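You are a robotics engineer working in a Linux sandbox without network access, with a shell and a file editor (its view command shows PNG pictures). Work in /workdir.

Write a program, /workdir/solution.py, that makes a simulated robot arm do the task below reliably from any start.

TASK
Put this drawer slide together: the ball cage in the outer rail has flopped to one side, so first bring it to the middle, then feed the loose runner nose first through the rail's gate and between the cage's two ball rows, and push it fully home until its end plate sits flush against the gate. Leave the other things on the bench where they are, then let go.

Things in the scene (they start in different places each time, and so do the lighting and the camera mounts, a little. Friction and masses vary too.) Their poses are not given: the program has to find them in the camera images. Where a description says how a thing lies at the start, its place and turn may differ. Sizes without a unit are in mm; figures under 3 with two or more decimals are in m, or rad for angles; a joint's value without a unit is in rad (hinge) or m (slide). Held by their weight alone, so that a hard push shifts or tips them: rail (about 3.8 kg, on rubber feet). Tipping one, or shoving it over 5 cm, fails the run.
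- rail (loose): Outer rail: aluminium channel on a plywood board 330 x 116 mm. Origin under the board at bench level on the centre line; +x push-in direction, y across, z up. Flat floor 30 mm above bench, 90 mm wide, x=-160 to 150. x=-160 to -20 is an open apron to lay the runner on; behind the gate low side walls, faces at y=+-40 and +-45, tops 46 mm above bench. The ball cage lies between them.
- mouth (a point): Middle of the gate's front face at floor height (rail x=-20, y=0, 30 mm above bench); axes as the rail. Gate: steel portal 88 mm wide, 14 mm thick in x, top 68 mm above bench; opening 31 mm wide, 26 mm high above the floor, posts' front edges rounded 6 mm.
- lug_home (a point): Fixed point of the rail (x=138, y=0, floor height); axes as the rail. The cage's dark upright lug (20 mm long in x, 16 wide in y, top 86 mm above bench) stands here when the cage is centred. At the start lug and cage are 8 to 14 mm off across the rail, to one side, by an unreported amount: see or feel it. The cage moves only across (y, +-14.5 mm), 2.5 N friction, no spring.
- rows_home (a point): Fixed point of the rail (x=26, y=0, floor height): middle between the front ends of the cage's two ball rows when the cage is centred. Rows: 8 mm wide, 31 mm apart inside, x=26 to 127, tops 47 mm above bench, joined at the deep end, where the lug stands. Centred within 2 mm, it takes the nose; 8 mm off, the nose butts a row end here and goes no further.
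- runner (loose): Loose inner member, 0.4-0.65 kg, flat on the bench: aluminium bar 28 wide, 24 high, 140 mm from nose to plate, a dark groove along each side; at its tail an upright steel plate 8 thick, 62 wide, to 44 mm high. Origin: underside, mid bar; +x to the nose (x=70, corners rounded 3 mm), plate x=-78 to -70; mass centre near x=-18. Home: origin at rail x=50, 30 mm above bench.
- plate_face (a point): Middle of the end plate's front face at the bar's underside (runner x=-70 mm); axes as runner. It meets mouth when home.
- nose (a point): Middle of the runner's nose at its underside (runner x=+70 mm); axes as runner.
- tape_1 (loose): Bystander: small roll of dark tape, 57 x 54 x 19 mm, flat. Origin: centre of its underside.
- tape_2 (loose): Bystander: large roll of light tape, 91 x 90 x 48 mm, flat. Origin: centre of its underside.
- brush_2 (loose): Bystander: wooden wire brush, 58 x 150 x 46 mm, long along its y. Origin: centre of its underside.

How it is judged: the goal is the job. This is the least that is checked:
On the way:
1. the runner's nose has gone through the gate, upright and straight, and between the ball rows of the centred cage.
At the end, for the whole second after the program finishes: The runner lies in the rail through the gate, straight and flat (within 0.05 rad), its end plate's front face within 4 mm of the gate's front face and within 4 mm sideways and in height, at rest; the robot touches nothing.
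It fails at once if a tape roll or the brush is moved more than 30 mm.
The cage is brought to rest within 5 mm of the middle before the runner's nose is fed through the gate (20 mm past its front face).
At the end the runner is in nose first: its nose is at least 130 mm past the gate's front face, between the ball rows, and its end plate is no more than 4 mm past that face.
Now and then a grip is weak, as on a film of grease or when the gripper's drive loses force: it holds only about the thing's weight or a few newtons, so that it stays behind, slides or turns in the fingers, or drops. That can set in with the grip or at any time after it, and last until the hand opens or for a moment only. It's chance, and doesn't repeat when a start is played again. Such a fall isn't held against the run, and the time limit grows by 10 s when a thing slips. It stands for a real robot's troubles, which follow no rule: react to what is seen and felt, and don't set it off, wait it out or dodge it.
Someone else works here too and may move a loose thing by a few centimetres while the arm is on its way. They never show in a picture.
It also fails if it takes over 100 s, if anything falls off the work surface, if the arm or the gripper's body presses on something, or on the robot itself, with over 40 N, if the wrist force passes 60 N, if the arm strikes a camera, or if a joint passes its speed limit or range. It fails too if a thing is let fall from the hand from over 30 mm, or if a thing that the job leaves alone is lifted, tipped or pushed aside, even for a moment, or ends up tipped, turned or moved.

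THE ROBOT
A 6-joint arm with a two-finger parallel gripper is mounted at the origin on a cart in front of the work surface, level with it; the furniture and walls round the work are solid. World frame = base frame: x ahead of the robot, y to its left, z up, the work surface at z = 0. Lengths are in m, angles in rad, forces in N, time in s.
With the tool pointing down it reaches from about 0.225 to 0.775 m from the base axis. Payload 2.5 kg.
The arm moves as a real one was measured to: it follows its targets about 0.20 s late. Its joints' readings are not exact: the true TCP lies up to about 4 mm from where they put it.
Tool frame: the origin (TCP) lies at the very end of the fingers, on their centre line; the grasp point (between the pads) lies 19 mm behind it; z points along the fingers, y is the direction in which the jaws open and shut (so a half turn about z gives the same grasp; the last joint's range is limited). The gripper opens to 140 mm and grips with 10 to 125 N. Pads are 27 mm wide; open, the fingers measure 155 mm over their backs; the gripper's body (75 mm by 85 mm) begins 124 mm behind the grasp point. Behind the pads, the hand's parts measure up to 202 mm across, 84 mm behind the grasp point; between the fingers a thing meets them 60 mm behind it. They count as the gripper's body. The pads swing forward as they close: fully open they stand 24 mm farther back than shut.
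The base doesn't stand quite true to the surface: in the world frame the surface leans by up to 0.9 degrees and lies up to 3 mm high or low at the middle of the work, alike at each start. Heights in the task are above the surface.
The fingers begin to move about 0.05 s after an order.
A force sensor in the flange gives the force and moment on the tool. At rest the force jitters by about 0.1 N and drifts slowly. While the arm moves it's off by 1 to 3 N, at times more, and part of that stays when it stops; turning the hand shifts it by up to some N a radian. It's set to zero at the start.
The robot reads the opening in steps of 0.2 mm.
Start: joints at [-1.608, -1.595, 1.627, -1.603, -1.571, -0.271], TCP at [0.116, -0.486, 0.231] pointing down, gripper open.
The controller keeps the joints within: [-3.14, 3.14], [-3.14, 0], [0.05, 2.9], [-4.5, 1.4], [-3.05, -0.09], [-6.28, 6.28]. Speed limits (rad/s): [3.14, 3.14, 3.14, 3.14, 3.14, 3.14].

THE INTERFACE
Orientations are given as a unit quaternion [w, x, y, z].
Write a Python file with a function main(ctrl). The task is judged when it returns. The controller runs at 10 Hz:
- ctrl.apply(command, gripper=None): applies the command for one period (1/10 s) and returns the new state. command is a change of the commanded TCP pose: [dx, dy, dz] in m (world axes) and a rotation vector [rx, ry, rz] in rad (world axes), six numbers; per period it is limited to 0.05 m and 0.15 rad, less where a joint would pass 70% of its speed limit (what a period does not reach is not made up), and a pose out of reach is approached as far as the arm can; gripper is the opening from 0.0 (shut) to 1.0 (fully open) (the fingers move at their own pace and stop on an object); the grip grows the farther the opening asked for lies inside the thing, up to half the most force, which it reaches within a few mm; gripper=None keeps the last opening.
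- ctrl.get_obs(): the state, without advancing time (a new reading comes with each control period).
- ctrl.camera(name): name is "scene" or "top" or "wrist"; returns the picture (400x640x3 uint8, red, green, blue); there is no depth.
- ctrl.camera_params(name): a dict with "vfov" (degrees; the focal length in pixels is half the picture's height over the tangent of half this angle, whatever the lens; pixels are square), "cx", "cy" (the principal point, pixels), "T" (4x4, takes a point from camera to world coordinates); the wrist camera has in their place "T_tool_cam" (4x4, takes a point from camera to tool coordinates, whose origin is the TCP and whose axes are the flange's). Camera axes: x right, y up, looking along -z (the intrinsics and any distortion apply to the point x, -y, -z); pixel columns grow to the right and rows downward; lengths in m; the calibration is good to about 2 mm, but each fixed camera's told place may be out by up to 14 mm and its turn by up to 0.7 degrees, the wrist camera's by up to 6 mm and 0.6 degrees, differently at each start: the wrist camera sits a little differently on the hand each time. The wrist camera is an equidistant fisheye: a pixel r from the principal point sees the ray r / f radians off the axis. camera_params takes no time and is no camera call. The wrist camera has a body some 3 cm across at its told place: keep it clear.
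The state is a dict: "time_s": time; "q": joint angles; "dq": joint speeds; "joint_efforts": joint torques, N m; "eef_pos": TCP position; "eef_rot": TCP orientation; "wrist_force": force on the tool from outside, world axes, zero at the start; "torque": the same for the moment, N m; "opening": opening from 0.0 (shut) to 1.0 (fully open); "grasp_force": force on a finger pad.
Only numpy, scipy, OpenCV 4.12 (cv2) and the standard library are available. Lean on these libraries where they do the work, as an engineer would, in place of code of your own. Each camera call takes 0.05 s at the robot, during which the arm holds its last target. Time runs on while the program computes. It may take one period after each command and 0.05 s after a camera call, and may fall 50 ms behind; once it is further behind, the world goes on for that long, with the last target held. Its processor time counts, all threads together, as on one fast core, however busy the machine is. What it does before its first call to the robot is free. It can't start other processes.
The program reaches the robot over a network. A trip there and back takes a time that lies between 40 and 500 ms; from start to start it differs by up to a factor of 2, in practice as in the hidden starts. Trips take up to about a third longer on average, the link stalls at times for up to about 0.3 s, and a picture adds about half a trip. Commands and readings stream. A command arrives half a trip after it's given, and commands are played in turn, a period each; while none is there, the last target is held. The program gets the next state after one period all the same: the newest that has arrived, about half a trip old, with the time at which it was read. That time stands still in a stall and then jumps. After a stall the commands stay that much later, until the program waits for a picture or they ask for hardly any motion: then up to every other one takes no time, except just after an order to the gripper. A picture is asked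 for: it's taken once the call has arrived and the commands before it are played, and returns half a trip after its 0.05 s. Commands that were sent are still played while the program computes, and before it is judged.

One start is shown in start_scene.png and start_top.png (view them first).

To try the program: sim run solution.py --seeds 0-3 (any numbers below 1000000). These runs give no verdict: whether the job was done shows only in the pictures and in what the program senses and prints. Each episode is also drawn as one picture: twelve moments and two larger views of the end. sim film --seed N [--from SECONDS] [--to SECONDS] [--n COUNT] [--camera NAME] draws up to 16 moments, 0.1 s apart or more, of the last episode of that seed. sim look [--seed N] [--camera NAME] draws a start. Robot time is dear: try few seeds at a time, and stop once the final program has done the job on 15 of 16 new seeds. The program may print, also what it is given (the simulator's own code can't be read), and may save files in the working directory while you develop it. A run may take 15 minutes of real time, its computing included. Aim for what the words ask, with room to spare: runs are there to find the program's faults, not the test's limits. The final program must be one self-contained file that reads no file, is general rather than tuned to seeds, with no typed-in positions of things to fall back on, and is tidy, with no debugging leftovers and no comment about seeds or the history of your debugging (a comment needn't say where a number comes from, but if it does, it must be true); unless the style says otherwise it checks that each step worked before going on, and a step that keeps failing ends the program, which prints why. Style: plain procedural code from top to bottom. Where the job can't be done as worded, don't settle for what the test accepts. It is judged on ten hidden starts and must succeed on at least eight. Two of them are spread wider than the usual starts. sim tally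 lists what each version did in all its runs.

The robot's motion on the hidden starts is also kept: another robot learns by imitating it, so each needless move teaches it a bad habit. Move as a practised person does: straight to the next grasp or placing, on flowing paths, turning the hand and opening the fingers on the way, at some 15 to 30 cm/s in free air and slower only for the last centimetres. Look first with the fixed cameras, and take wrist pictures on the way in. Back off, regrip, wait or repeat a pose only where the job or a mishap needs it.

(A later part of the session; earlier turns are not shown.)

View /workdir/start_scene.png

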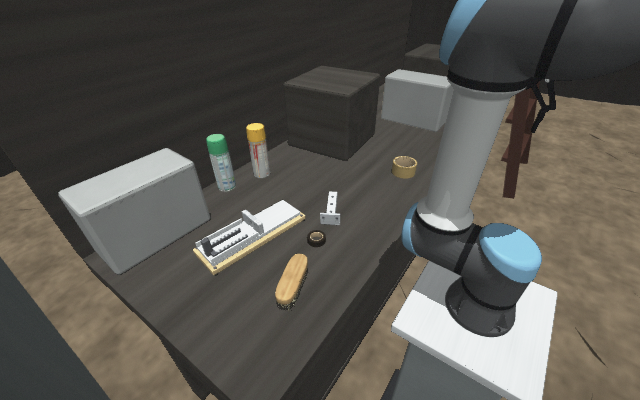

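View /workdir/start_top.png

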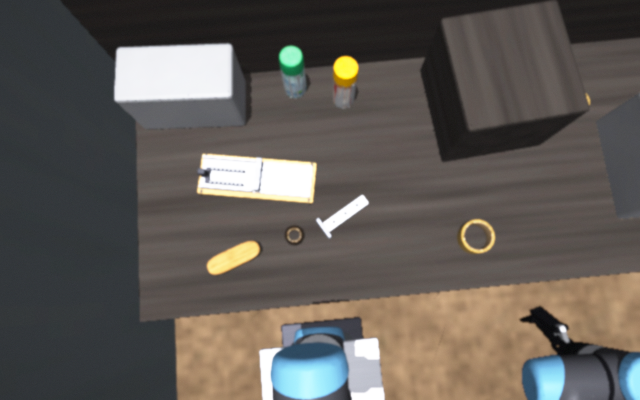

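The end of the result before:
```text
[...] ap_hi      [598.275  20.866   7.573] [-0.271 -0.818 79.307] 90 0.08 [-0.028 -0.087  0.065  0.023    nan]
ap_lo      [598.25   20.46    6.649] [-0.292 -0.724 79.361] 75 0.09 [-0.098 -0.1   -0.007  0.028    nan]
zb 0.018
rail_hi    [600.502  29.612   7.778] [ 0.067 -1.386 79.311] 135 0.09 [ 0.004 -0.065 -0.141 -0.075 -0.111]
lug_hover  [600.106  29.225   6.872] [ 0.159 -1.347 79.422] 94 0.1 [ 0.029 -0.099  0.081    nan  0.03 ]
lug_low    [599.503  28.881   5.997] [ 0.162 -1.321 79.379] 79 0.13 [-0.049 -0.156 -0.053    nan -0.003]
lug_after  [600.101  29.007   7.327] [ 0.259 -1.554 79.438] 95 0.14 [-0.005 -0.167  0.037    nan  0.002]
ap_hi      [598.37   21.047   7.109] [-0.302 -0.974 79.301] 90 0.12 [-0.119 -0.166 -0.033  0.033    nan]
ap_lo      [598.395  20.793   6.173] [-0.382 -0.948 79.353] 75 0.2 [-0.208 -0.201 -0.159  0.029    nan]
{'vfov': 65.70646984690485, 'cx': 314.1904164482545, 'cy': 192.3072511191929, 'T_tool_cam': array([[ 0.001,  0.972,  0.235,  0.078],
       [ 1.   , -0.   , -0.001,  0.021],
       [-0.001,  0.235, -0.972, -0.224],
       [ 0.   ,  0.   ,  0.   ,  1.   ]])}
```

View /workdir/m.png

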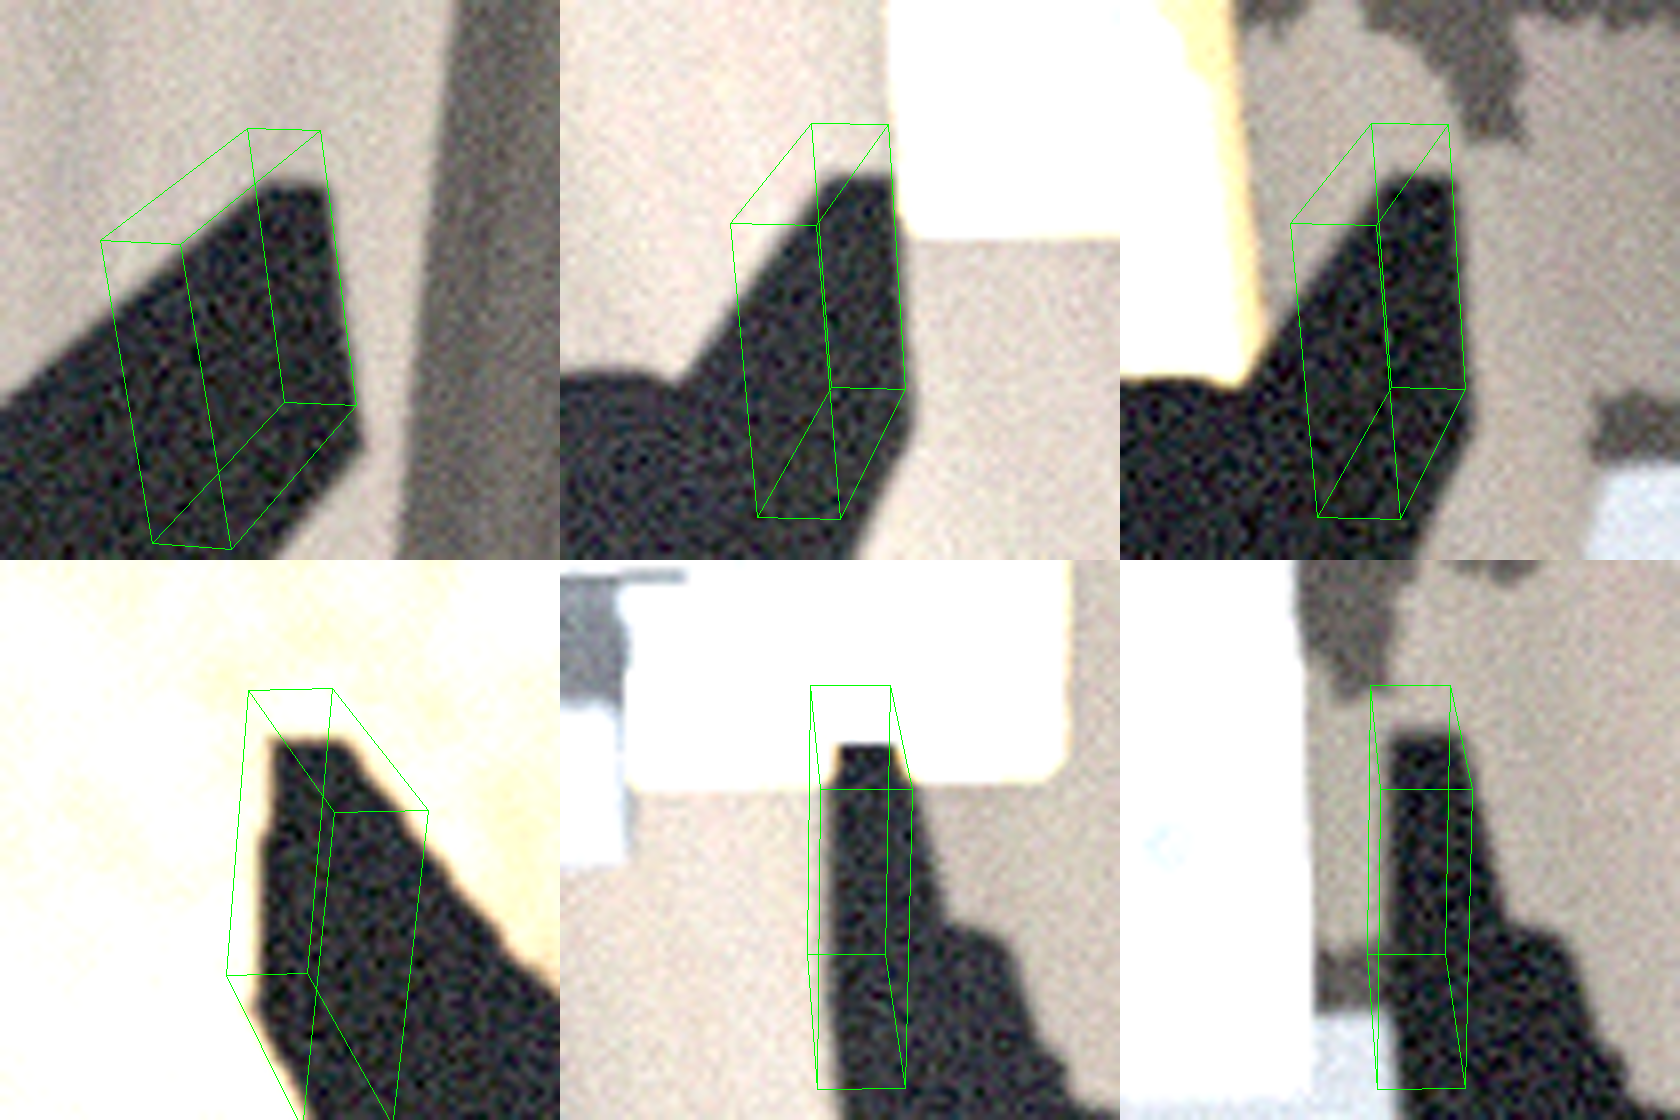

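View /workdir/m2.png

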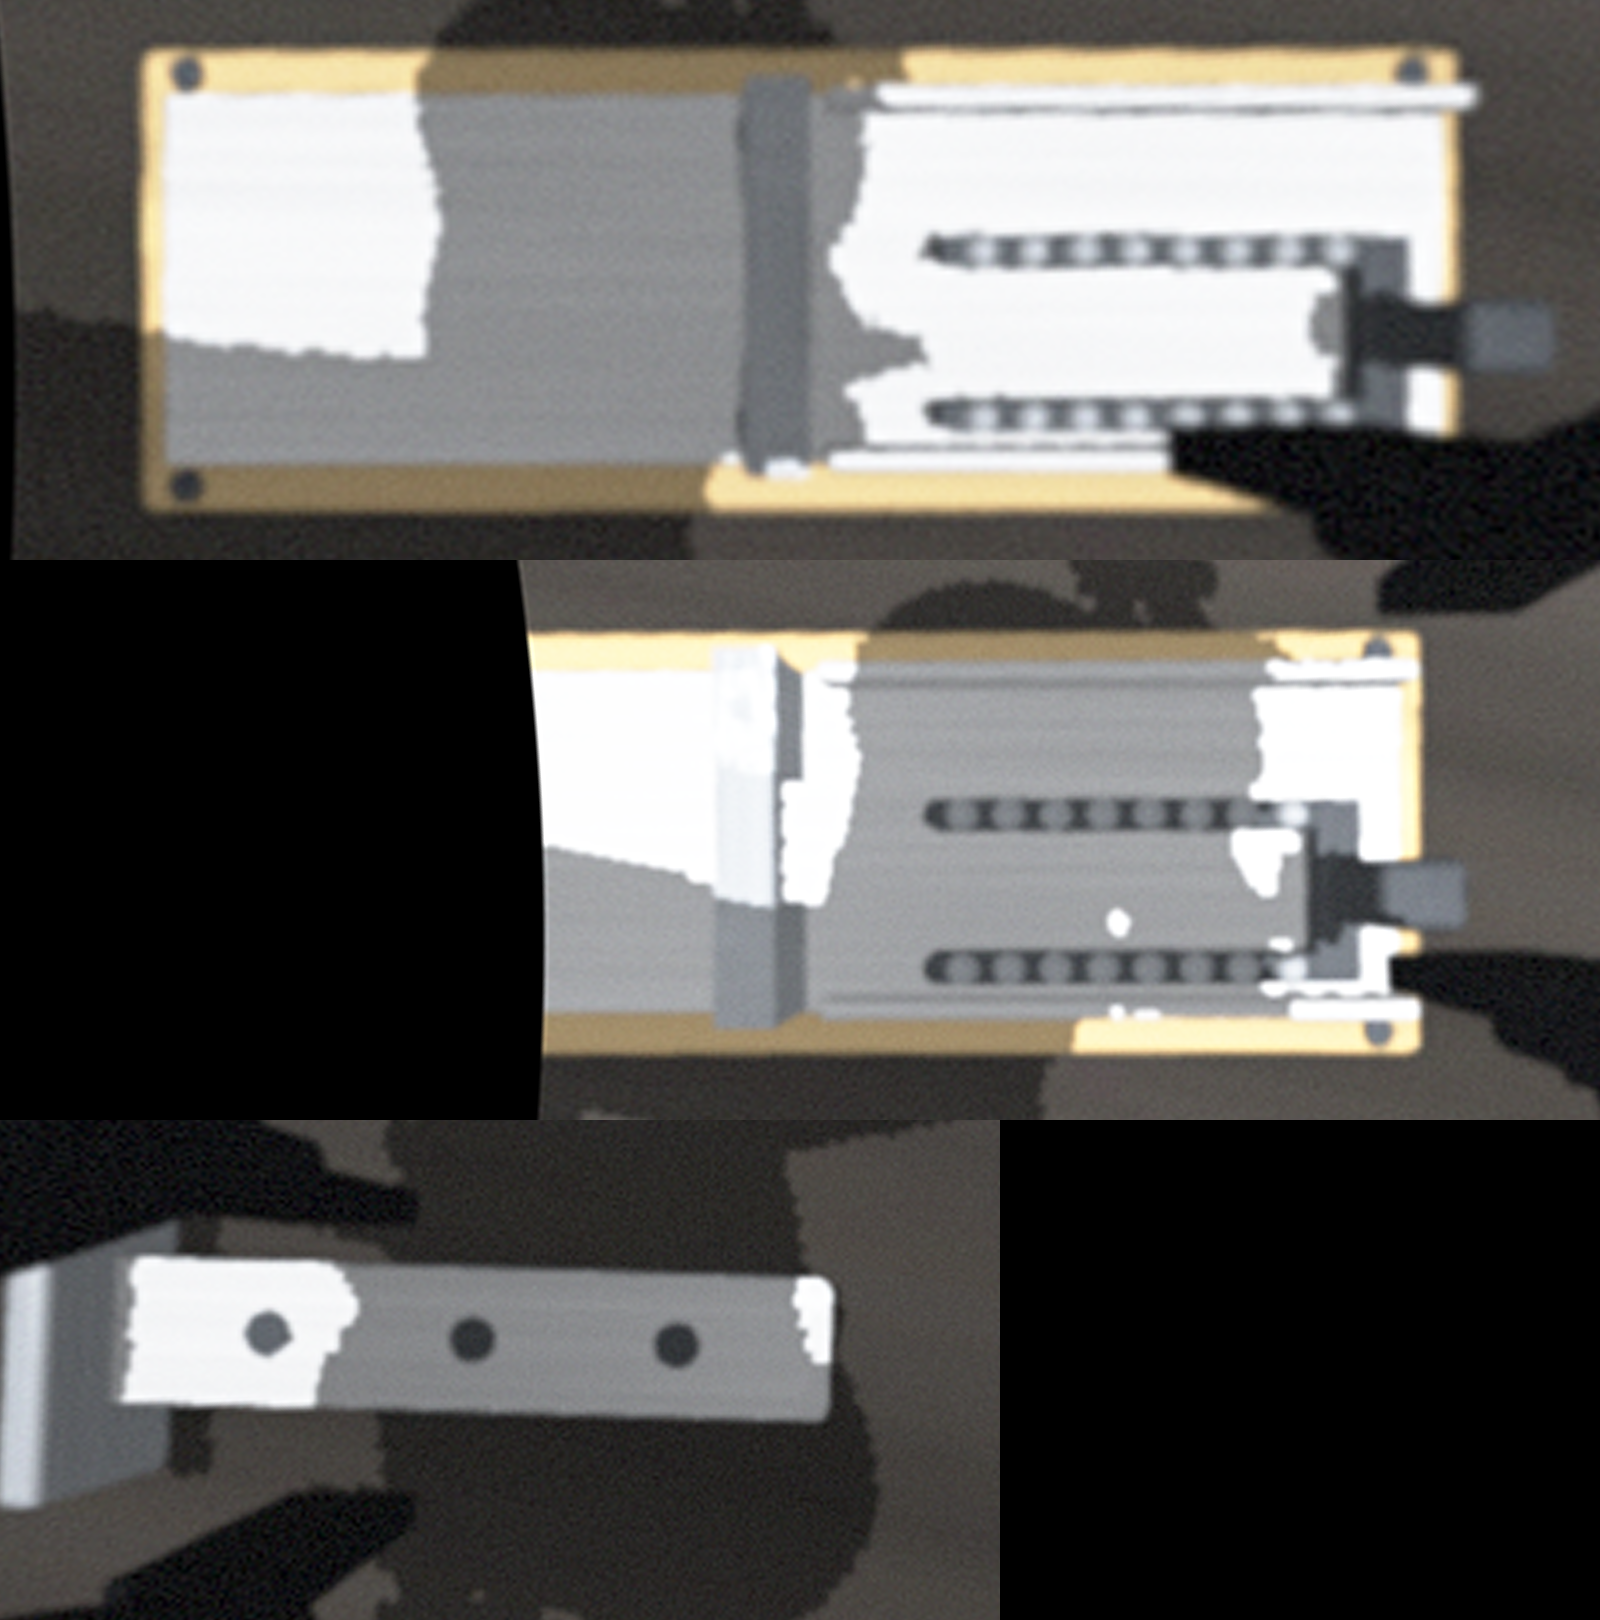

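```bash
cd /workdir; cat > solution.py <<'E'
"""Assemble the drawer slide: centre the ball cage, feed the runner in, push it home.

The top camera gives rough poses. The wrist camera, calibrated on the robot's own
fingertips, gives exact ones by fitting edge models. Touch confirms floor and home.
Poses are 4x4 matrices; lengths are in m, angles in rad, forces in N.
"""
import itertools

import cv2
import numpy as np
from scipy import ndimage, optimize, signal
from scipy.spatial.transform import Rotation

# Rail, in its own frame.
BOARD_X, BOARD_Y, BOARD_Z = 0.165, 0.058, 0.017
SCREW_X, SCREW_Y, SCREW_R = 0.153, 0.0515, 0.004
FLOOR_Y, FLOOR_Z, WALL_Z = 0.045, 0.030, 0.046
GATE_X, GATE_BACK_X, GATE_Z = -0.020, -0.006, 0.068
LUG_X, LUG_Z, LUG_WIDTH = 0.138, 0.086, 0.016
ROWS_X, ROW_Y, BALL_Z = 0.026, 0.0195, 0.044
HOME_X = 0.050

# Runner, in its own frame.
NOSE_X, PLATE_BACK_X, BAR_WIDTH, BAR_Z = 0.070, -0.078, 0.028, 0.024
HOLE_PITCH, HOLE_R = 0.040, 0.0043
GRASP_X = -0.020

# Gripper.
STROKE, PAD_HALF, PAD_THICK = 0.140, 0.0135, 0.0075
LUG_OPENING, BAR_OPENING, PLATE_OPENING, PUSH_OPENING = 0.066, 0.048, 0.082, 0.026
TIP_Z = 0.008                     # fingertips above what the runner lies on
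DOWN = np.diag([1.0, -1.0, -1.0, 1.0])

# Motion.
PERIOD, FAST, TURN_RATE = 0.1, 0.28, 1.3
CARRY_Z = 0.076                   # runner's underside: clears the gate and the bystanders
LAY_X = GATE_X - NOSE_X - 0.014   # runner's origin when it is laid on the apron
ATTEMPTS, TIME_LIMIT = 6, 88.0


# ---------------------------------------------------------------- geometry

def pose(x=0.0, y=0.0, z=0.0, yaw=0.0, pitch=0.0, roll=0.0):
    T = np.eye(4)
    T[:3, :3] = Rotation.from_euler("ZYX", [yaw, pitch, roll]).as_matrix()
    T[:3, 3] = x, y, z
    return T


def coords(T):
    """Inverse of pose(): x, y, z, yaw, pitch, roll."""
    return np.r_[T[:3, 3], Rotation.from_matrix(T[:3, :3]).as_euler("ZYX")]


def twist(shift, rotvec):
    T = np.eye(4)
    T[:3, :3] = cv2.Rodrigues(np.array(rotvec, float))[0]
    T[:3, 3] = shift
    return T


def relative(frame, T):
    return np.linalg.solve(frame, T)


def transform(T, points):
    return np.asarray(points) @ T[:3, :3].T + T[:3, 3]


def raised(T, height):
    return pose(z=height) @ T


def tool_pose(obs):
    return twist(obs["eef_pos"], Rotation.from_quat(obs["eef_rot"], scalar_first=True).as_rotvec())


def level(job, T):
    """T with its place and heading kept, lying parallel to the bench."""
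    return twist(T[:3, 3], [*job["calib"][6:], 0]) @ pose(yaw=coords(T)[3])


def rail_height(points):
    """Height of the rail's surface above the bench under points given in the rail's frame."""
    x, y = points[:, 0], np.abs(points[:, 1])
    on_board = (np.abs(x) < BOARD_X) & (y < BOARD_Y)
    on_metal = on_board & (y < FLOOR_Y)
    return np.select([on_metal & (x > LUG_X - 0.012), on_metal & (x > GATE_BACK_X),
                      on_metal & (x > GATE_X), on_metal, on_board],
                     [LUG_Z, WALL_Z, GATE_Z, FLOOR_Z, BOARD_Z], 0.0)


# ---------------------------------------------------------------- motion

def send(job, hand, opening=None):
    """Command the hand to (x, y, z, yaw, pitch, roll) for one period."""
    old, new = pose(*job["hand"]), pose(*hand)
    turn = Rotation.from_matrix(new[:3, :3] @ old[:3, :3].T).as_rotvec()
    job["hand"] = np.array(hand)
    return job["ctrl"].apply(np.r_[new[:3, 3] - old[:3, 3], turn],
                             None if opening is None else opening / STROKE)


def commanded(job):
    return pose(*job["hand"]) @ DOWN


def move(job, legs, opening=None, stop=None, blend=5):
    """Flow through (tool pose, speed) legs, rounding the corners over `blend` periods.

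    Returns the state for which stop(state) came true, or None if the path was finished.
    """
    points, times = [job["hand"]], [0.0]
    for target, speed in legs:
        point = coords(target @ DOWN)
        point[3] = np.unwrap([points[-1][3], point[3]])[1]
        if not -5.4 < point[3] < 4.4:             # the last joint's range
            point[3] -= np.sign(point[3]) * 2 * np.pi
        step = point - points[-1]
        times.append(times[-1] + max(np.linalg.norm(step[:3]) / speed,
                                     np.linalg.norm(step[3:]) / TURN_RATE, 1e-3))
        points.append(point)
    ticks = PERIOD * np.arange(2 - blend, np.ceil(times[-1] / PERIOD) + blend)
    kernel = signal.windows.hann(blend + 2)[1:-1]
    path = [np.convolve(np.interp(ticks, times, axis), kernel / kernel.sum(), "valid")
            for axis in np.transpose(points)]
    for hand in np.transpose(path):
        obs = send(job, hand, opening)
        if stop and stop(obs):
            return obs
    return None


def hold(job, periods, opening=None, stop=None):
    """Keep still for some periods, or until stop(state); returns the last state."""
    for _ in range(periods):
        obs = send(job, job["hand"], opening)
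        if stop and stop(obs):
            break
    return obs


def force_along(job, axis):
    """A function giving a state's wrist force along a world axis, less what it is now."""
    zero = job["ctrl"].get_obs()["wrist_force"]
    return lambda obs: float((obs["wrist_force"] - zero) @ axis)


def gap(obs):
    return obs["opening"] * STROKE


# ---------------------------------------------------------------- pictures

def look(job, name="wrist"):
    """Take a picture, and note where the tool was while it was taken."""
    ctrl = job["ctrl"]
    before = ctrl.get_obs()
    image = ctrl.camera(name).astype(np.float32)
    after = ctrl.get_obs()
    start, end = tool_pose(before), tool_pose(after)
    step = relative(start, end)
    share = 0.75
    tool = start @ twist(share * step[:3, 3], share * Rotation.from_matrix(step[:3, :3]).as_rotvec())
    red, green, blue = cv2.split(image)
    return {"params": ctrl.camera_params(name), "tool": tool, "opening": gap(after),
            "grey": (red + green + blue) / 3, "yellow": red - blue, "white": image.min(axis=2)}


def project(view, calib, points):
    """Pixels of world points. calib[:6] corrects the wrist camera's told mounting."""
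    params = view["params"]
    fisheye = "T_tool_cam" in params
    T = view["tool"] @ params["T_tool_cam"] @ twist(calib[:3], calib[3:6]) if fisheye else params["T"]
    ray = (points - T[:3, 3]) @ T[:3, :3] * [1, -1, -1]
    radius = np.hypot(ray[..., 0], ray[..., 1]) + 1e-12
    scale = np.arctan2(radius, ray[..., 2]) / radius if fisheye else 1 / ray[..., 2]
    focal = view["grey"].shape[0] / 2 / np.tan(np.radians(params["vfov"]) / 2)
    return ray[..., :2] * (focal * scale)[..., None] + [params["cx"], params["cy"]]


def sample(image, pixels):
    """Image values at pixels; NaN outside the picture."""
    pixels = pixels.astype(np.float32)
    return cv2.remap(image, pixels[..., 0], pixels[..., 1], cv2.INTER_LINEAR, borderValue=np.nan)


def grid(half_x, half_y, step):
    nx, ny = round(half_x / step), round(half_y / step)
    return np.meshgrid(step * np.arange(-nx, nx + 1), step * np.arange(-ny, ny + 1))


def plane_pixels(job, view, frame, x, y):
    """Pixels of a grid in the frame's xy plane; sampling them gives a view from straight above."""
    return project(view, job["calib"], transform(frame, np.dstack([x, y, 0 * x])))


def best_match(image, x, y, draw, reach, yaws, method):
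    """Slide and turn the pattern draw(x, y) over a plan view; returns (score, pose)."""
    u, v = grid(*reach, x[0, 1] - x[0, 0])
    best = (-np.inf, None)
    for yaw in yaws:
        c, s = np.cos(yaw), np.sin(yaw)
        pattern = draw(c * u + s * v, c * v - s * u).astype(np.float32)
        _, score, _, (col, row) = cv2.minMaxLoc(cv2.matchTemplate(image, pattern, method))
        if score > best[0]:
            centre = row + u.shape[0] // 2, col + u.shape[1] // 2
            best = (score, pose(x[centre], y[centre], yaw=yaw))
    return best


def board_pattern(x, y):
    """The plywood that shows round the channel, against its surroundings."""
    x, y = np.abs(x), np.abs(y)
    board = (x < BOARD_X) & (y < BOARD_Y)
    border = board & ((x > BOARD_X - 0.006) | (y > FLOOR_Y + 0.002))
    around = (x < BOARD_X + 0.012) & (y < BOARD_Y + 0.008) & ~board
    return border / border.sum() - 0.5 * around / around.sum()


def runner_pattern(x, y):
    bar = (np.abs(x) < NOSE_X) & (np.abs(y) < BAR_WIDTH / 2)
    plate = (np.abs(x + 0.074) < 0.005) & (np.abs(y) < 0.031)
    around = (np.abs(x + 0.004) < 0.086) & (np.abs(y) < 0.034) & ~bar & ~plate
    return 0.7 * bar / bar.sum() + 0.3 * plate / plate.sum() - 1.0 * around / around.sum()


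def wood_plan(view, pixels):
    """Plan view: +1 for plywood, negative for other things, 0 where the hand or nothing is seen."""
    wood = np.clip(sample(view["yellow"], pixels), 15, 45) / 20 - 1.25
    return np.where(sample(view["grey"], pixels) > 24, wood, 0).astype(np.float32)


def survey_rail(job, view):
    """Rough rail pose from the top camera, or None."""
    frame = pose(0.53, 0, BOARD_Z)
    x, y = grid(0.44, 0.62, 0.004)
    score, found = best_match(wood_plan(view, plane_pixels(job, view, frame, x, y)), x, y, board_pattern,
                              (0.19, 0.19), np.radians(np.arange(0, 180, 4)), cv2.TM_CCORR)
    if score < 0.45:
        return None
    rail = raised(frame @ found, -BOARD_Z)
    x, y = grid(0.14, 0.036, 0.002)
    plan = sample(view["grey"], plane_pixels(job, view, raised(rail, BALL_Z), x, y))
    streaks = cv2.morphologyEx(plan, cv2.MORPH_BLACKHAT, np.ones((9, 1)))
    cage_ahead = streaks[x > 0.04].mean() > streaks[x < -0.04].mean()
    return rail if cage_ahead else rail @ pose(yaw=np.pi)


def survey_runner(job, view):
    """Rough pose of the runner on the bench from the top camera, or None."""
    frame = pose(0.50, 0, BAR_Z)
    x, y = grid(0.36, 0.56, 0.004)
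    plan = np.nan_to_num(sample(view["white"], plane_pixels(job, view, frame, x, y)))
    on_rail = transform(relative(job["rail"], frame), np.c_[x.ravel(), y.ravel(), 0 * x.ravel()])
    plan[rail_height(on_rail).reshape(x.shape) > 0] = np.median(plan)
    score, found = best_match(np.log(np.clip(plan, 30, 255)), x, y, runner_pattern,
                              (0.096, 0.096), np.radians(np.arange(0, 360, 6)), cv2.TM_CCORR)
    return raised(frame @ found, -BAR_Z) if score > 0.5 else None


# ---------------------------------------------------------------- edge models
# An edge model is an array of rows (point, tangent). Seen from the camera, the side on
# the left of the tangent is the brighter one.

def line(start, end, count):
    start, end = np.array(start), np.array(end)
    points = start + np.outer((np.arange(count) + 0.5) / count, end - start)
    return np.c_[points, np.tile((end - start) / np.linalg.norm(end - start), (count, 1))]


def dark_spot(x, y, z, radius, count):
    angle = np.linspace(0, 2 * np.pi, count, endpoint=False)
    c, s = np.cos(angle), np.sin(angle)
    return np.c_[x + radius * c, y + radius * s, z + 0 * c, s, -c, 0 * c]


def mirrored(edges):
    """Edges together with their mirror image in the xz plane."""
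    return np.vstack([edges, edges * [1, -1, 1, -1, 1, -1]])


RAIL_EDGES = mirrored(np.vstack([
    line((-0.035, BOARD_Y, BOARD_Z), (-0.145, BOARD_Y, BOARD_Z), 14),
    line((0.145, BOARD_Y, BOARD_Z), (0.010, BOARD_Y, BOARD_Z), 16),
    line((-0.145, FLOOR_Y, FLOOR_Z), (-0.035, FLOOR_Y, FLOOR_Z), 14),
    line((0.010, FLOOR_Y, WALL_Z), (0.135, FLOOR_Y, WALL_Z), 16),
    line((-BOARD_X, 0.055, BOARD_Z), (-BOARD_X, 0.0, BOARD_Z), 8),
    line((BOARD_X, 0.0, BOARD_Z), (BOARD_X, 0.055, BOARD_Z), 8),
    dark_spot(-SCREW_X, SCREW_Y, BOARD_Z, SCREW_R, 6),
    dark_spot(SCREW_X, SCREW_Y, BOARD_Z, SCREW_R, 6)]))
RUNNER_EDGES = np.vstack([dark_spot(k * HOLE_PITCH, 0, BAR_Z, HOLE_R, 16) for k in (-1, 0, 1)])


def finger_edges(opening):
    """Outline of the pads' tips in the tool frame. The pads swing on 100 mm links."""
    z = 0.1 * (np.sqrt(1 - (opening / 0.2 - 0.049) ** 2) - 0.9988)
    inner, outer = opening / 2, opening / 2 + PAD_THICK
    return mirrored(np.vstack([
        line((-0.010, inner, z), (0.011, inner, z), 8),
        line((PAD_HALF, inner + 0.002, z), (PAD_HALF, outer - 0.002, z), 5),
        line((PAD_HALF, outer, z - 0.003), (PAD_HALF, outer, z - 0.025), 6)]))


def edge_pixels(view, calib, T, edges):
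    """Pixels of the model's points, and unit normals pointing to the bright side."""
    pixels = project(view, calib, transform(T, edges[:, :3]))
    along = project(view, calib, transform(T, edges[:, :3] + 1e-4 * edges[:, 3:])) - pixels
    return pixels, along[:, ::-1] * [1, -1] / np.linalg.norm(along, axis=1, keepdims=True)


def find_edges(view, channel, pixels, normals, reach):
    """The steepest rise within `reach` pixels along each normal, and whether it is a clear one."""
    steps = np.arange(-reach - 2, reach + 2.01, 0.25)
    rays = pixels[:, None] + steps[:, None] * normals[:, None]
    sideways = normals[:, None, ::-1] * [1, -1]
    profile = sum(sample(view[channel], rays + k * sideways) for k in (-0.8, 0, 0.8)) / 3
    slope = 4 * ndimage.gaussian_filter1d(profile, 3, axis=1, order=1, mode="nearest")[:, 8:-8]
    seen = np.isfinite(slope).all(axis=1)
    slope = np.nan_to_num(slope)
    rows, peak = np.arange(len(slope)), slope[:, 1:-1].argmax(axis=1) + 1
    a, b, c = (slope[rows, peak + k] for k in (-1, 0, 1))
    offset = steps[peak + 8] + np.clip(0.125 * (a - c) / np.minimum(a - 2 * b + c, -1e-6), -0.25, 0.25)
    return pixels + offset[:, None] * normals, seen & (b > 4) & (b >= a) & (b >= c)


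def fit(job, view, channel, edges, T, freedom, reaches, learn=None, calib=None):
    """Refine the pose T of an edge model; returns (pose, which edge points agree with it).

    freedom is the expected error of T (shift and turn in its own frame). With learn set to
    "camera" or "bench" the wrist camera's mounting is refined too and kept; with "bench" the
    model is known to lie parallel to the bench, whose lean (calib[6:]) is refined as well.
    """
    known = job["calib"]
    weights = np.diag(1 / np.array(freedom))
    if learn:
        weights = np.block([[weights, np.zeros((6, 8))], [np.zeros((8, 6)), job["calib_weights"]]])
    spread = np.linalg.inv(weights)

    def unpack(unit):
        change = spread @ unit
        now = known + change[6:] if learn else known
        moved = T @ twist(change[:3], change[3:6])
        if learn == "bench":
            moved[:3, :3] = twist(0, [*change[12:], 0])[:3, :3] @ moved[:3, :3]
        return now, moved

    def misses(unit):
        now, moved = unpack(unit)
        return ((project(view, now, transform(moved, edges[:, :3])) - found) * normals).sum(axis=1)

    def residuals(unit):
        miss = misses(unit)[clear] / noise
        return np.r_[np.sign(miss) * np.sqrt(np.log1p(miss ** 2)), unit]

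    unit = np.zeros(len(weights))
    if calib is not None:
        unit[6:] = job["calib_weights"] @ (calib - known)
    for reach in reaches:
        pixels, normals = edge_pixels(view, *unpack(unit), edges)
        found, clear = find_edges(view, channel, pixels, normals, reach)
        if channel == "yellow":                   # an edge of the black hand is no edge of the board
            for side in (-3, 3):
                clear &= sample(view["grey"], (found + side * normals)[None])[0] > 24
        noise = 0.2 * reach
        result = optimize.least_squares(residuals, unit, method="lm", xtol=1e-3, ftol=1e-3, max_nfev=120)
        unit = result.x
    agree = clear & (np.abs(misses(unit)) < 0.8)
    now, moved = unpack(unit)
    if learn and agree.sum() > 0.7 * clear.sum():
        covariance = spread @ np.linalg.inv(result.jac.T @ result.jac) @ spread.T
        job["calib"] = now
        job["calib_weights"] = np.linalg.cholesky(np.linalg.inv(covariance[6:, 6:])).T
    return moved, agree


# ---------------------------------------------------------------- wrist measurements

def calibrate_on_fingers(job, view):
    """Correct the wrist camera's mounting from where the open fingers show; True if they did."""
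    edges = finger_edges(view["opening"])
    shade = np.log(np.clip(cv2.GaussianBlur(view["grey"], (0, 0), 1), 12, 90))
    pixels, normals = edge_pixels(view, job["calib"], view["tool"], edges)
    shifts = np.dstack(grid(16, 16, 1)).reshape(-1, 1, 2)
    contrast = sample(shade, pixels + shifts + 2 * normals) - sample(shade, pixels + shifts - 2 * normals)
    right, down = shifts[np.minimum(contrast, 0.6).sum(axis=1).argmax(), 0]
    metres_per_pixel = 0.0007
    guess = job["calib"] + metres_per_pixel * np.r_[-right, down, np.zeros(6)]
    _, agree = fit(job, view, "grey", edges, view["tool"], [2e-4] * 3 + [2e-3] * 3, (4, 2, 2), "camera", guess)
    return agree.mean() > 0.7


def measure_rail(job, view, learn=None):
    """Update the rail's pose from a wrist picture, searching wider if it has moved; True if seen."""
    start = level(job, job["rail"])
    freedom = [0.01, 0.01, 0.01, 5e-4, 5e-4, 0.1]
    if job["rail_exact"]:
        rail, agree = fit(job, view, "yellow", RAIL_EDGES, start, freedom, (3, 2), learn)
        if not rail_fits(job, view, rail, agree):
            job["rail_exact"] = False
    if not job["rail_exact"]:
        x, y = grid(0.27, 0.19, 0.0025)
        plan = wood_plan(view, plane_pixels(job, view, start @ pose(z=BOARD_Z), x, y))
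        _, found = best_match(plan, x, y, board_pattern, (0.19, 0.11), np.radians(np.arange(-18, 19, 2)),
                              cv2.TM_CCORR)
        rail, agree = fit(job, view, "yellow", RAIL_EDGES, level(job, start @ found), freedom, (6, 3, 2), learn)
        if not rail_fits(job, view, rail, agree):
            return False
    job["rail"], job["rail_exact"] = rail, True
    return True


def rail_fits(job, view, rail, agree):
    """Both long sides must be seen, and no plywood may show where the model has none."""
    left = RAIL_EDGES[:, 1] > 0
    if min(agree[left].sum(), agree[~left].sum()) < 15:
        return False
    x, y = np.meshgrid(np.arange(0.005, 0.02, 0.002), [-0.053, 0.053])
    for end in (-1, 1):
        inside, beyond = (wood_plan(view, plane_pixels(job, view, rail @ pose(z=BOARD_Z), end * along, y))
                          for along in (BOARD_X - 0.015 - x, BOARD_X + x))
        if (beyond > 0.5).mean(axis=1).min() > 0.3 or (inside < -0.3).mean(axis=1).min() > 0.5:
            return False
    return True


def cage_offset(job, view):
    """How far across the rail the cage lies, from the beaded look of its rows; None if unseen."""
    x, y = grid(0.045, 0.040, 0.0005)
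    plan = sample(view["grey"], plane_pixels(job, view, job["rail"] @ pose(ROWS_X + 0.048, 0, BALL_Z), x, y))
    plan = plan[:, np.isfinite(plan).all(axis=0)]
    if plan.shape[1] < 36:
        return None
    shade = np.log(np.maximum(plan, 24))
    beads = ndimage.gaussian_filter1d(shade, 2, axis=1) - ndimage.gaussian_filter1d(shade, 8, axis=1)
    strength = ndimage.gaussian_filter1d(np.median(np.abs(beads), axis=1), 3)
    offsets = np.arange(-0.016, 0.016, 0.0001)
    both = np.sqrt(np.interp(offsets - ROW_Y, y[:, 0], strength) * np.interp(offsets + ROW_Y, y[:, 0], strength))
    return offsets[both.argmax()] if both.max() > 0.025 else None


def spot_runner(job, view, guess, reach):
    """Find the runner's row of three holes near a guessed pose; returns a rough pose or None."""
    x, y = grid(reach + 0.05, reach + 0.05, 0.001)
    face = guess @ pose(z=BAR_Z)
    plan = cv2.GaussianBlur(np.nan_to_num(sample(view["grey"], plane_pixels(job, view, face, x, y))), (0, 0), 1.2)
    ring = cv2.circle(np.zeros((17, 17), np.uint8), (8, 8), 8, 1)
    rim = cv2.erode(plan, ring)
    depth = np.where(rim > 60, rim / (plan + 5), 0)
    labels, count = ndimage.label(depth > 1.15)
    spots = [np.average(np.c_[x[labels == k], y[labels == k]], axis=0, weights=depth[labels == k] - 1.15)
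             for k in range(1, min(count, 40) + 1)]
    to_rail = relative(job["rail"], face)
    best = (np.inf, None)
    for (a, b), (i, j) in itertools.product(itertools.permutations(spots, 2), [(-1, 0), (0, 1), (-1, 1)]):
        step = (b - a) / (j - i)
        stretch = np.linalg.norm(step) / HOLE_PITCH
        if step[0] <= 0 or not 0.8 < stretch < 1.25:
            continue
        middle = a - i * step
        third = middle - (i + j) * step
        cost = np.linalg.norm(np.array(spots) - third, axis=1).min()
        along, across, _ = transform(to_rail, [*third, 0])
        if GATE_X - 0.012 < along < GATE_BACK_X + 0.012 and abs(across) < 0.01 and abs(stretch - 1) < 0.05:
            cost = min(cost, 0.0055)              # hidden under the gate
        if cost < min(best[0], 0.006):
            found = guess @ pose(*middle, yaw=np.arctan2(step[1], step[0]))
            eye = (view["tool"] @ view["params"]["T_tool_cam"])[:3, 3]
            found[:3, 3] += (eye - transform(found, [0, 0, BAR_Z])) * (1 - 1 / stretch)
            best = (cost, found)
    return best[1]


def measure_runner(job, view, guess, reach, pitch_freedom=1e-3):
    """The runner's pose from a wrist picture, or None. Its roll stays as guessed."""
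    rough = spot_runner(job, view, guess, reach)
    if rough is None:
        return None
    runner, agree = fit(job, view, "grey", RUNNER_EDGES, rough, [0.01, 0.01, 0.02, 1e-4, pitch_freedom, 0.1], (3, 2))
    return runner if agree.sum() >= 18 else None


def measure_loose_runner(job, view, reach):
    """Update the runner's pose where it lies, flat or propped on an edge; True if seen."""
    guess = level(job, job["runner"])
    runner = measure_runner(job, view, guess, reach)
    if runner is None:
        return False
    footprint = np.c_[np.dstack(grid(0.07, 0.014, 0.007)).reshape(-1, 2), np.zeros(105)]
    under = rail_height(transform(relative(job["rail"], runner), footprint))
    height = coords(relative(job["rail"], runner))[2]
    on_bench = under.max() == 0 and abs(height) < 0.010
    on_floor = under[52] >= FLOOR_Z and abs(height - FLOOR_Z) < 0.005
    job["runner_flat"] = on_bench or on_floor
    if not job["runner_flat"]:
        runner = measure_runner(job, view, runner, 0.02, pitch_freedom=0.3)
        if runner is None:
            return False
    job["runner"] = runner
    return True


def runner_in_rail(job):
    return coords(relative(job["rail"], job["runner"]))


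def on_track(job):
    """The runner lies on the rail's floor, pointing at the gate or through it."""
    x, y, z, yaw, _, _ = runner_in_rail(job)
    return job["runner_flat"] and x > -0.14 and abs(y) < 0.02 and abs(z - FLOOR_Z) < 0.005 and abs(yaw) < 0.2


def between_rows(job):
    return on_track(job) and runner_in_rail(job)[0] + NOSE_X > ROWS_X + 0.008


# ---------------------------------------------------------------- steps
# Each step returns None if it worked, and otherwise what went wrong.

def travel(job, target, opening, clear_z):
    """Go to a pose above a thing, first rising to clear_z above the bench if the hand is lower."""
    here = commanded(job)
    rise = clear_z - relative(job["rail"], here)[2, 3]
    legs = [(raised(here, rise), 0.2)] if rise > 0 else []
    move(job, legs + [(target, FAST)], opening)


def survey(job):
    """Rough poses of rail and runner from the top camera."""
    view = look(job, "top")
    job["rail"] = survey_rail(job, view)
    if job["rail"] is None:
        return "the top camera does not show the rail"
    job["runner"] = survey_runner(job, view)
    if job["runner"] is None:
        return "the top camera does not show the runner"
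    if not calibrate_on_fingers(job, look(job)):
        return "the wrist camera does not show the fingertips"
    return None


def centre_cage(job):
    """Close the fingers on the lug over the rail's centre line, and see that the cage followed."""
    def over_lug(height, across=0.0):
        return job["rail"] @ pose(LUG_X, across, LUG_Z + height, np.pi) @ DOWN

    rough = job["rail"]
    travel(job, over_lug(0.055), LUG_OPENING, LUG_Z + 0.03)
    if not measure_rail(job, look(job), "bench"):
        return "the wrist camera does not show the rail"
    if job["runner_rough"]:                       # the top camera is out by much the same for both things
        shift = job["rail"][:3, 3] - rough[:3, 3]
        if np.linalg.norm(shift) < 0.025:
            job["runner"] = twist(shift, [0, 0, 0]) @ job["runner"]
        job["runner_rough"] = False
    move(job, [(over_lug(0.018), 0.15), (over_lug(-0.022), 0.11)])
    hold(job, 12, LUG_WIDTH - 0.003, stop=lambda obs: gap(obs) < LUG_WIDTH + 0.004)

    across, trouble = 0.0, "the cage does not come to the middle"
    for _ in range(3):
        view = look(job)
        offset = cage_offset(job, view) if measure_rail(job, view, "bench") else None
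        if offset is not None and abs(offset) < 0.0012:
            trouble = None
        if offset is None or abs(offset) < 0.0012 or abs(across - offset) > 0.006:
            break
        across -= offset
        move(job, [(over_lug(-0.022, across), 0.03)], blend=3)
        hold(job, 2)
    job["cage_centred"] = trouble is None
    hold(job, 1, BAR_OPENING)
    return trouble


def find_runner(job):
    """Bring the open hand over the runner and measure it, looking farther afield if need be."""
    def above(height):
        return raised(level(job, job["runner"]) @ pose(GRASP_X) @ DOWN, height)

    travel(job, above(0.085), BAR_OPENING, LUG_Z + 0.022 if job["hand"][2] > 0.06 else 0.085)
    view = look(job)
    if not job["rail_exact"]:
        measure_rail(job, view)
    if measure_loose_runner(job, view, 0.09):
        return None
    move(job, [(above(0.17) @ pose(-0.04), FAST)], PLATE_OPENING)
    if not measure_loose_runner(job, look(job), 0.16):
        move(job, [(pose(0.25, -0.35, 0.25, job["hand"][3]) @ DOWN, FAST)])
        hold(job, 2)
        runner = survey_runner(job, look(job, "top"))
        if runner is None:
            return "no camera shows the runner"
        job["runner"] = runner
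    move(job, [(above(0.085), FAST)], BAR_OPENING)
    return None if measure_loose_runner(job, look(job), 0.09) else "the wrist camera does not show the runner"


def grasp_pose(job):
    """The grasp nearest the runner's mass centre at which the fingers clear the rail, or None."""
    pads = np.array([[x, side * y, 0] for x in (-0.016, 0, 0.016) for y in (0.016, 0.025, 0.034) for side in (-1, 1)])
    for x in GRASP_X + np.array([0, -0.01, 0.01, -0.02, 0.02, -0.03, 0.035, 0.05]):
        grasp = job["runner"] @ pose(x, 0, TIP_Z)
        tips = transform(relative(job["rail"], grasp), pads)
        lift = max(0.0, (rail_height(tips) + 0.003 - tips[:, 2])[rail_height(tips) > 0].max(initial=0.0))
        if lift < 0.007:
            return raised(grasp, lift) @ DOWN
    return None


def holding(obs):
    return BAR_WIDTH - 0.007 < gap(obs) < BAR_WIDTH + 0.004


def grasp_runner(job):
    """Grip the bar at its mass centre, and measure how it sits in the hand."""
    x, y, z, yaw, _, _ = coords(relative(job["runner"], commanded(job) @ DOWN))
    astride = job["runner_seen"] and abs(x) < 0.06 and abs(y) < 0.007 and z < BAR_Z and abs(yaw) < 0.15
    job["runner_seen"] = False
    if not astride:
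        trouble = find_runner(job)
        if trouble:
            return trouble
    grasp = grasp_pose(job)
    if grasp is None:
        return "the runner lies where the fingers cannot get at it"
    approach = [] if astride else [(raised(grasp, 0.040), 0.16)]
    move(job, approach + [(grasp, 0.10)], BAR_OPENING)
    hold(job, 10, 0.0, stop=lambda obs: obs["grasp_force"] > 10 or gap(obs) < BAR_WIDTH - 0.007)
    job["grasp_view"] = look(job)
    obs = hold(job, 4, stop=lambda obs: obs["grasp_force"] > 30) if job["ctrl"].get_obs()["grasp_force"] < 30 \
        else job["ctrl"].get_obs()
    job["held"] = measure_grasp(job)
    if holding(obs) and obs["grasp_force"] > 30 and job["held"] is not None:
        return None
    release(job, BAR_OPENING)
    return "the grip on the runner is not sound"


def measure_grasp(job):
    """The runner's pose in the tool frame as it was gripped: squared up by the pads, pitched as it lay."""
    view = job["grasp_view"]
    lying = level(job, job["runner"]) if job["runner_flat"] else job["runner"]
    x, _, z, _, pitch, _ = coords(relative(view["tool"] @ DOWN, lying))
    runner = measure_runner(job, view, view["tool"] @ DOWN @ pose(x, 0, z, pitch=pitch), 0.02,
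                            1e-4 if job["runner_flat"] else 0.1)
    return None if runner is None else relative(view["tool"], runner)


def release(job, opening):
    """Open the hand and see where the runner has come to lie."""
    hold(job, 8, opening, stop=lambda obs: gap(obs) > BAR_WIDTH + 0.002)
    view = look(job)
    measure_rail(job, view)
    job["runner_seen"] = measure_loose_runner(job, view, 0.08)


def hand_for(job, x, height):
    """Tool pose that puts the held runner on the centre line at rail x, `height` over the floor."""
    return job["rail"] @ pose(x, 0, FLOOR_Z + height) @ np.linalg.inv(job["held"])


def runner_lost(job, obs):
    """Note about where the runner left the hand, and open up to fetch it again."""
    runner = coords(relative(job["rail"], tool_pose(obs) @ job["held"]))
    height = min(rail_height(runner[None, :3])[0], FLOOR_Z)
    job["runner"] = job["rail"] @ pose(runner[0], runner[1], height, runner[3])
    job["runner_flat"] = False
    hold(job, 1, BAR_OPENING)
    return "the runner slipped out of the hand"


def check_in_hand(job, view):
    """Compare the runner with how it was gripped, noting any slip; False if it is not in the hand."""
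    runner = measure_runner(job, view, view["tool"] @ job["held"], 0.04)
    if runner is not None and np.linalg.norm(relative(view["tool"] @ job["held"], runner)[:3, 3]) > 0.002:
        job["runner_flat"] = False
        runner = measure_runner(job, view, runner, 0.02, pitch_freedom=0.3)
        if runner is not None:
            job["held"] = relative(view["tool"], runner)
    return runner is not None and holding(job["ctrl"].get_obs())


def carry_to_apron(job):
    """Carry the runner to just above the apron, nose to the gate."""
    last_held = [job["ctrl"].get_obs()]

    def lost(obs):
        if holding(obs) and obs["grasp_force"] > 1:
            last_held[0] = obs
        return not holding(obs)

    start = runner_in_rail(job)
    near_lug = np.hypot(start[0] - LUG_X, start[1]) < 0.16
    lifted = raised(commanded(job), (LUG_Z + 0.01 if near_lug else CARRY_Z) - start[2])
    if move(job, [(lifted, 0.16), (hand_for(job, LAY_X, CARRY_Z - FLOOR_Z), 0.24)], stop=lost):
        return runner_lost(job, last_held[0])
    view = look(job)
    if not measure_rail(job, view, "bench"):
        move(job, [(raised(commanded(job), 0.05), 0.15)])
        view = look(job)
        if not measure_rail(job, view):
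            raise RuntimeError("the rail is no longer to be seen")
    held = measure_grasp(job)                     # again, now that the bench's lean is known better
    job["held"] = job["held"] if held is None else held
    offset = cage_offset(job, view)
    job["cage_centred"] = offset is None or abs(offset) < 0.003
    if not check_in_hand(job, view):
        return runner_lost(job, last_held[0])
    over = hand_for(job, LAY_X, CARRY_Z - FLOOR_Z)
    legs = [(over, 0.12)] if np.linalg.norm((over - commanded(job))[:2, 3]) > 0.008 else []
    low = hand_for(job, LAY_X, 0.005 if job["runner_flat"] else 0.010)
    if move(job, legs + [(raised(low, 0.008), 0.12), (low, 0.04)], stop=lost):
        return runner_lost(job, last_held[0])
    return None


def lay_down(job):
    """Line the runner up with the gate and lower it until the apron is felt."""
    view = look(job)
    measure_rail(job, view, "bench")
    if not check_in_hand(job, view):
        return runner_lost(job, job["ctrl"].get_obs())
    support = force_along(job, job["rail"][:3, 2])
    touch = move(job, [(hand_for(job, LAY_X + 0.003, 0.001 if job["runner_flat"] else 0.005), 0.02),
                       (hand_for(job, LAY_X + 0.009, -0.004), 0.006)],
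                 stop=lambda obs: support(obs) > 3.5, blend=3)
    if touch:
        job["floor"] = coords(relative(job["rail"], tool_pose(touch) @ job["held"]))[2] - FLOOR_Z
    job["runner"] = commanded(job) @ job["held"]
    if touch and job["runner_flat"] and job["cage_centred"] and abs(job["floor"]) < 0.003:
        return None
    release(job, BAR_OPENING)
    return "the runner has shifted in the hand" if job["cage_centred"] else "the cage has left the middle"


def feed(job):
    """Slide the runner through the gate and between the rows until the fingers near the gate."""
    resistance = force_along(job, -job["rail"][:3, 0])
    start = runner_in_rail(job)[0]
    end = GATE_X - PAD_HALF - 0.006 + job["held"][0, 3]
    stations = [(GATE_X - NOSE_X - 0.002, 0.02), (GATE_X - NOSE_X + 0.008, 0.03), (ROWS_X - NOSE_X - 0.004, 0.08),
                (ROWS_X - NOSE_X + 0.006, 0.04)]
    legs = [(hand_for(job, x, job["floor"] + 0.0007), speed)
            for x, speed in [(x, speed) for x, speed in stations if start < x < end] + [(end, 0.07)]]
    blocked = move(job, legs, stop=lambda obs: resistance(obs) > 14 or not holding(obs), blend=3)
    if blocked:
        move(job, [(tool_pose(blocked) @ pose(-0.008), 0.1)], blend=3)
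    hold(job, 2)
    job["runner"] = commanded(job) @ job["held"]
    release(job, PLATE_OPENING)
    if blocked:
        return "the runner met resistance on its way in"
    return None if job["runner_seen"] and between_rows(job) else "the nose has not reached the ball rows"


def push_home(job):
    """Draw the open fingers back past the end plate, close them behind it and push until it butts."""
    def behind_plate(x, height=0.0):
        return job["rail"] @ pose(x + PLATE_BACK_X - PAD_HALF, 0, FLOOR_Z + TIP_Z + height) @ DOWN

    start = runner_in_rail(job)[0] - 0.009
    if relative(job["rail"], commanded(job))[2, 3] > FLOOR_Z + BAR_Z:
        move(job, [(behind_plate(start, 0.05), 0.2), (behind_plate(start), 0.1)], PUSH_OPENING)
    else:
        hold(job, 8, PLATE_OPENING, stop=lambda obs: gap(obs) > PLATE_OPENING - 0.02)
        move(job, [(behind_plate(start), 0.18)])
        hold(job, 8, PUSH_OPENING, stop=lambda obs: gap(obs) < PLATE_OPENING - 0.012)
    resistance = force_along(job, -job["rail"][:3, 0])
    legs = [(behind_plate(x), speed) for x, speed in
            [(start + 0.012, 0.04), (HOME_X - 0.012, 0.11), (HOME_X - 0.002, 0.03), (HOME_X + 0.006, 0.006)] if x > start]
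    butted = move(job, legs, stop=lambda obs: resistance(obs) > 11, blend=3)
    reached = coords(relative(job["rail"], tool_pose(butted or job["ctrl"].get_obs())))[0] + PAD_HALF - PLATE_BACK_X
    job["runner"] = job["rail"] @ pose(reached, 0, FLOOR_Z)
    move(job, [(behind_plate(reached - 0.010, 0.004), 0.08), (behind_plate(reached - 0.015, 0.11), 0.2)])
    view = look(job)
    job["runner_seen"] = measure_rail(job, view) and measure_loose_runner(job, view, 0.05)
    x, y, _, yaw, _, _ = runner_in_rail(job)
    if job["runner_seen"] and abs(x - HOME_X) < 0.002 and abs(y + (HOME_X + 0.02) * -yaw) < 0.003 and abs(yaw) < 0.04:
        return None
    return "the runner is not home"


def insert_runner(job):
    """From wherever the runner lies, bring its nose between the ball rows."""
    trouble = grasp_runner(job)
    if trouble:
        return trouble
    x = runner_in_rail(job)[0]
    if on_track(job) and x + NOSE_X > GATE_X:
        job["floor"] = coords(relative(job["rail"], commanded(job) @ job["held"]))[2] - FLOOR_Z
        return feed(job)
    if on_track(job):
        move(job, [(raised(commanded(job), 0.004), 0.04), (hand_for(job, LAY_X, 0.005), 0.06)], blend=3)
    else:
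        trouble = carry_to_apron(job)
    return trouble or lay_down(job) or feed(job)


def main(ctrl):
    job = {"ctrl": ctrl, "hand": coords(tool_pose(ctrl.get_obs()) @ DOWN),
           # Wrist camera's shift (3) and turn (3), then the bench's lean (2), with their inverse uncertainties.
           "calib": np.zeros(8), "calib_weights": np.diag(1 / np.array([0.004] * 3 + [0.006] * 3 + [0.012] * 2)),
           "rail_exact": False, "cage_centred": False,
           "runner_rough": True, "runner_seen": False, "runner_flat": True}
    trouble = survey(job)
    if trouble:
        print("Stopped:", trouble)
        return
    for _ in range(ATTEMPTS):
        trouble = None
        if not between_rows(job):
            trouble = (None if job["cage_centred"] else centre_cage(job)) or insert_runner(job)
        trouble = trouble or push_home(job)
        if trouble is None:
            print("Done: the runner is home.")
            return
        print("Trouble:", trouble)
        if ctrl.get_obs()["time_s"] > TIME_LIMIT:
            break
    print("Stopped:", trouble)
E
cat > wrap.py <<'E'

# ---- dev logging
import pickle as _pk, time as _tm, traceback as _tb, hashlib as _hl
_main=main; _L={'pics':[],'log':[],'ev':[]}
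def _f(v):
    if isinstance(v,np.ndarray) and v.shape==(4,4):
        c=coords(v); return '[%.1f %.1f %.1f | %.2f %.2f %.2f]'%(*(c[:3]*1e3),*np.degrees(c[3:]))
    if isinstance(v,(float,np.floating)): return '%.2fmm'%(v*1e3)
    return str(v)
def _wrap(name,extra=None):
    g=globals(); fn=g[name]
    def w(job,*a,**k):
        t=_tm.process_time(); r=fn(job,*a,**k); t=_tm.process_time()-t
        s='%5.1f %s -> %s %s (%dms)'%(job['ctrl'].get_obs()['time_s'],name,_f(r),extra(job,r,*a) if extra else '',t*1e3); _L['ev'].append(s)
        if name in ('centre_cage','grasp_runner','carry_to_apron','lay_down','feed','push_home') and r: print(s)
        return r
    g[name]=w
_cal=lambda j:'cal '+' '.join('%.1f'%v for v in j['calib'][:3]*1e3)+' | '+' '.join('%.2f'%v for v in np.degrees(j['calib'][3:]))
for _n in ('survey_rail','survey_runner','cage_offset','centre_cage','grasp_runner','carry_to_apron','feed','push_home'): _wrap(_n)
_wrap('measure_grasp',lambda j,r:'' if r is None else _f(DOWN@r))
_wrap('check_in_hand',lambda j,r,*a:_f(DOWN@j['held'])+' flat %s'%j['runner_flat'])
_wrap('calibrate_on_fingers',lambda j,r,*a:_cal(j))
_wrap('measure_rail',lambda j,r,v,*a:_f(j['rail'])+_cal(j)+' tool_y %.1f'%(relative(j['rail'],v['tool'])[1,3]*1e3))
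_wrap('measure_loose_runner',lambda j,r,*a:_f(j['runner'])+' in rail '+_f(relative(j['rail'],j['runner']))+' flat %s'%j['runner_flat'])
_wrap('lay_down',lambda j,r:'floor '+_f(j.get('floor')))
class _C:
    def __init__(s,c): s.c=c; s.get_obs=c.get_obs; s.camera_params=c.camera_params
    def apply(s,cmd,g=None):
        o=s.c.apply(cmd,g); _L['log'].append((np.array(cmd),g,o)); return o
    def camera(s,n):
        b=s.c.get_obs(); im=s.c.camera(n); o=s.c.get_obs(); _L['pics'].append(('%d %.1f'%(len(_L['pics']),o['time_s']),n,im,o,s.c.camera_params(n),b)); return im
def main(ctrl):
    tag='%05d'%(int(_hl.md5(ctrl.camera_params('top')['T'].round(5).tobytes()).hexdigest(),16)%100000); print('tag',tag)
    try: _main(_C(ctrl))
    except Exception: print(_tb.format_exc())
    _pk.dump(_L,open('d/r_%s.pkl'%tag,'wb')); open('d/r_%s.txt'%tag,'w').write('\n'.join(_L['ev'])+'\n')
E
cat > off.py <<'E'
import pickle,sys,time,numpy as np
exec(open('solution.py').read()+open('wrap.py').read())
S=pickle.load(open('d/p1_6035.pkl','rb')); P={p[0]:p for p in S['pics']}
class C:
    def get_obs(s): return s.p[3]
    def camera(s,n): return s.p[2]
    def camera_params(s,n): return s.p[4]
c=C()
job={"ctrl":c,"calib": np.zeros(8), "calib_weights": np.diag(1 / np.array([0.004] * 3 + [0.006] * 3 + [0.012] * 2)),'rail_exact':False,'runner_flat':True}
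def V(t): c.p=P[t]; return look(job)
v=V('top'); job['rail']=survey_rail(job,v); job['runner']=survey_runner(job,v)
for t in ('start','lug_after','run_hi','run_low'):
    j=dict(job); calibrate_on_fingers(j,V(t))
calibrate_on_fingers(job,V('start'))
for t in ('lug_hover','lug_low','lug_shut','lug_after'):
    v=V(t); measure_rail(job,v,'bench'); cage_offset(job,v)
for t in ('run_hi','run_hover','run_low','run_shut'): measure_loose_runner(job,V(t),.09)
job['grasp_view']=V('run_shut'); job['held']=measure_grasp(job)
for t in ('ap_hi','ap_lo','ap_down'):
    v=V(t); measure_rail(job,v,'bench'); cage_offset(job,v); job['held']=measure_grasp(job); check_in_hand(job,v); print(_f(relative(job['rail'],v['tool']@job['held'])))
print('\n'.join(_L['ev']))
E
python3 off.py
```

```text
Traceback (most recent call last):
ValueError: not enough values to unpack (expected 2, got 0)

During handling of the above exception, another exception occurred:

Traceback (most recent call last):
  File "/workdir/off.py", line 11, in <module>
    v=V('top'); job['rail']=survey_rail(job,v); job['runner']=survey_runner(job,v)
                                                              ~~~~~~~~~~~~~^^^^^^^
  File "<string>", line 833, in w
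  File "<string>", line 255, in survey_runner
  File "<string>", line 63, in relative
numpy.linalg.LinAlgError: 0-dimensional array given. Array must be at least two-dimensional
```

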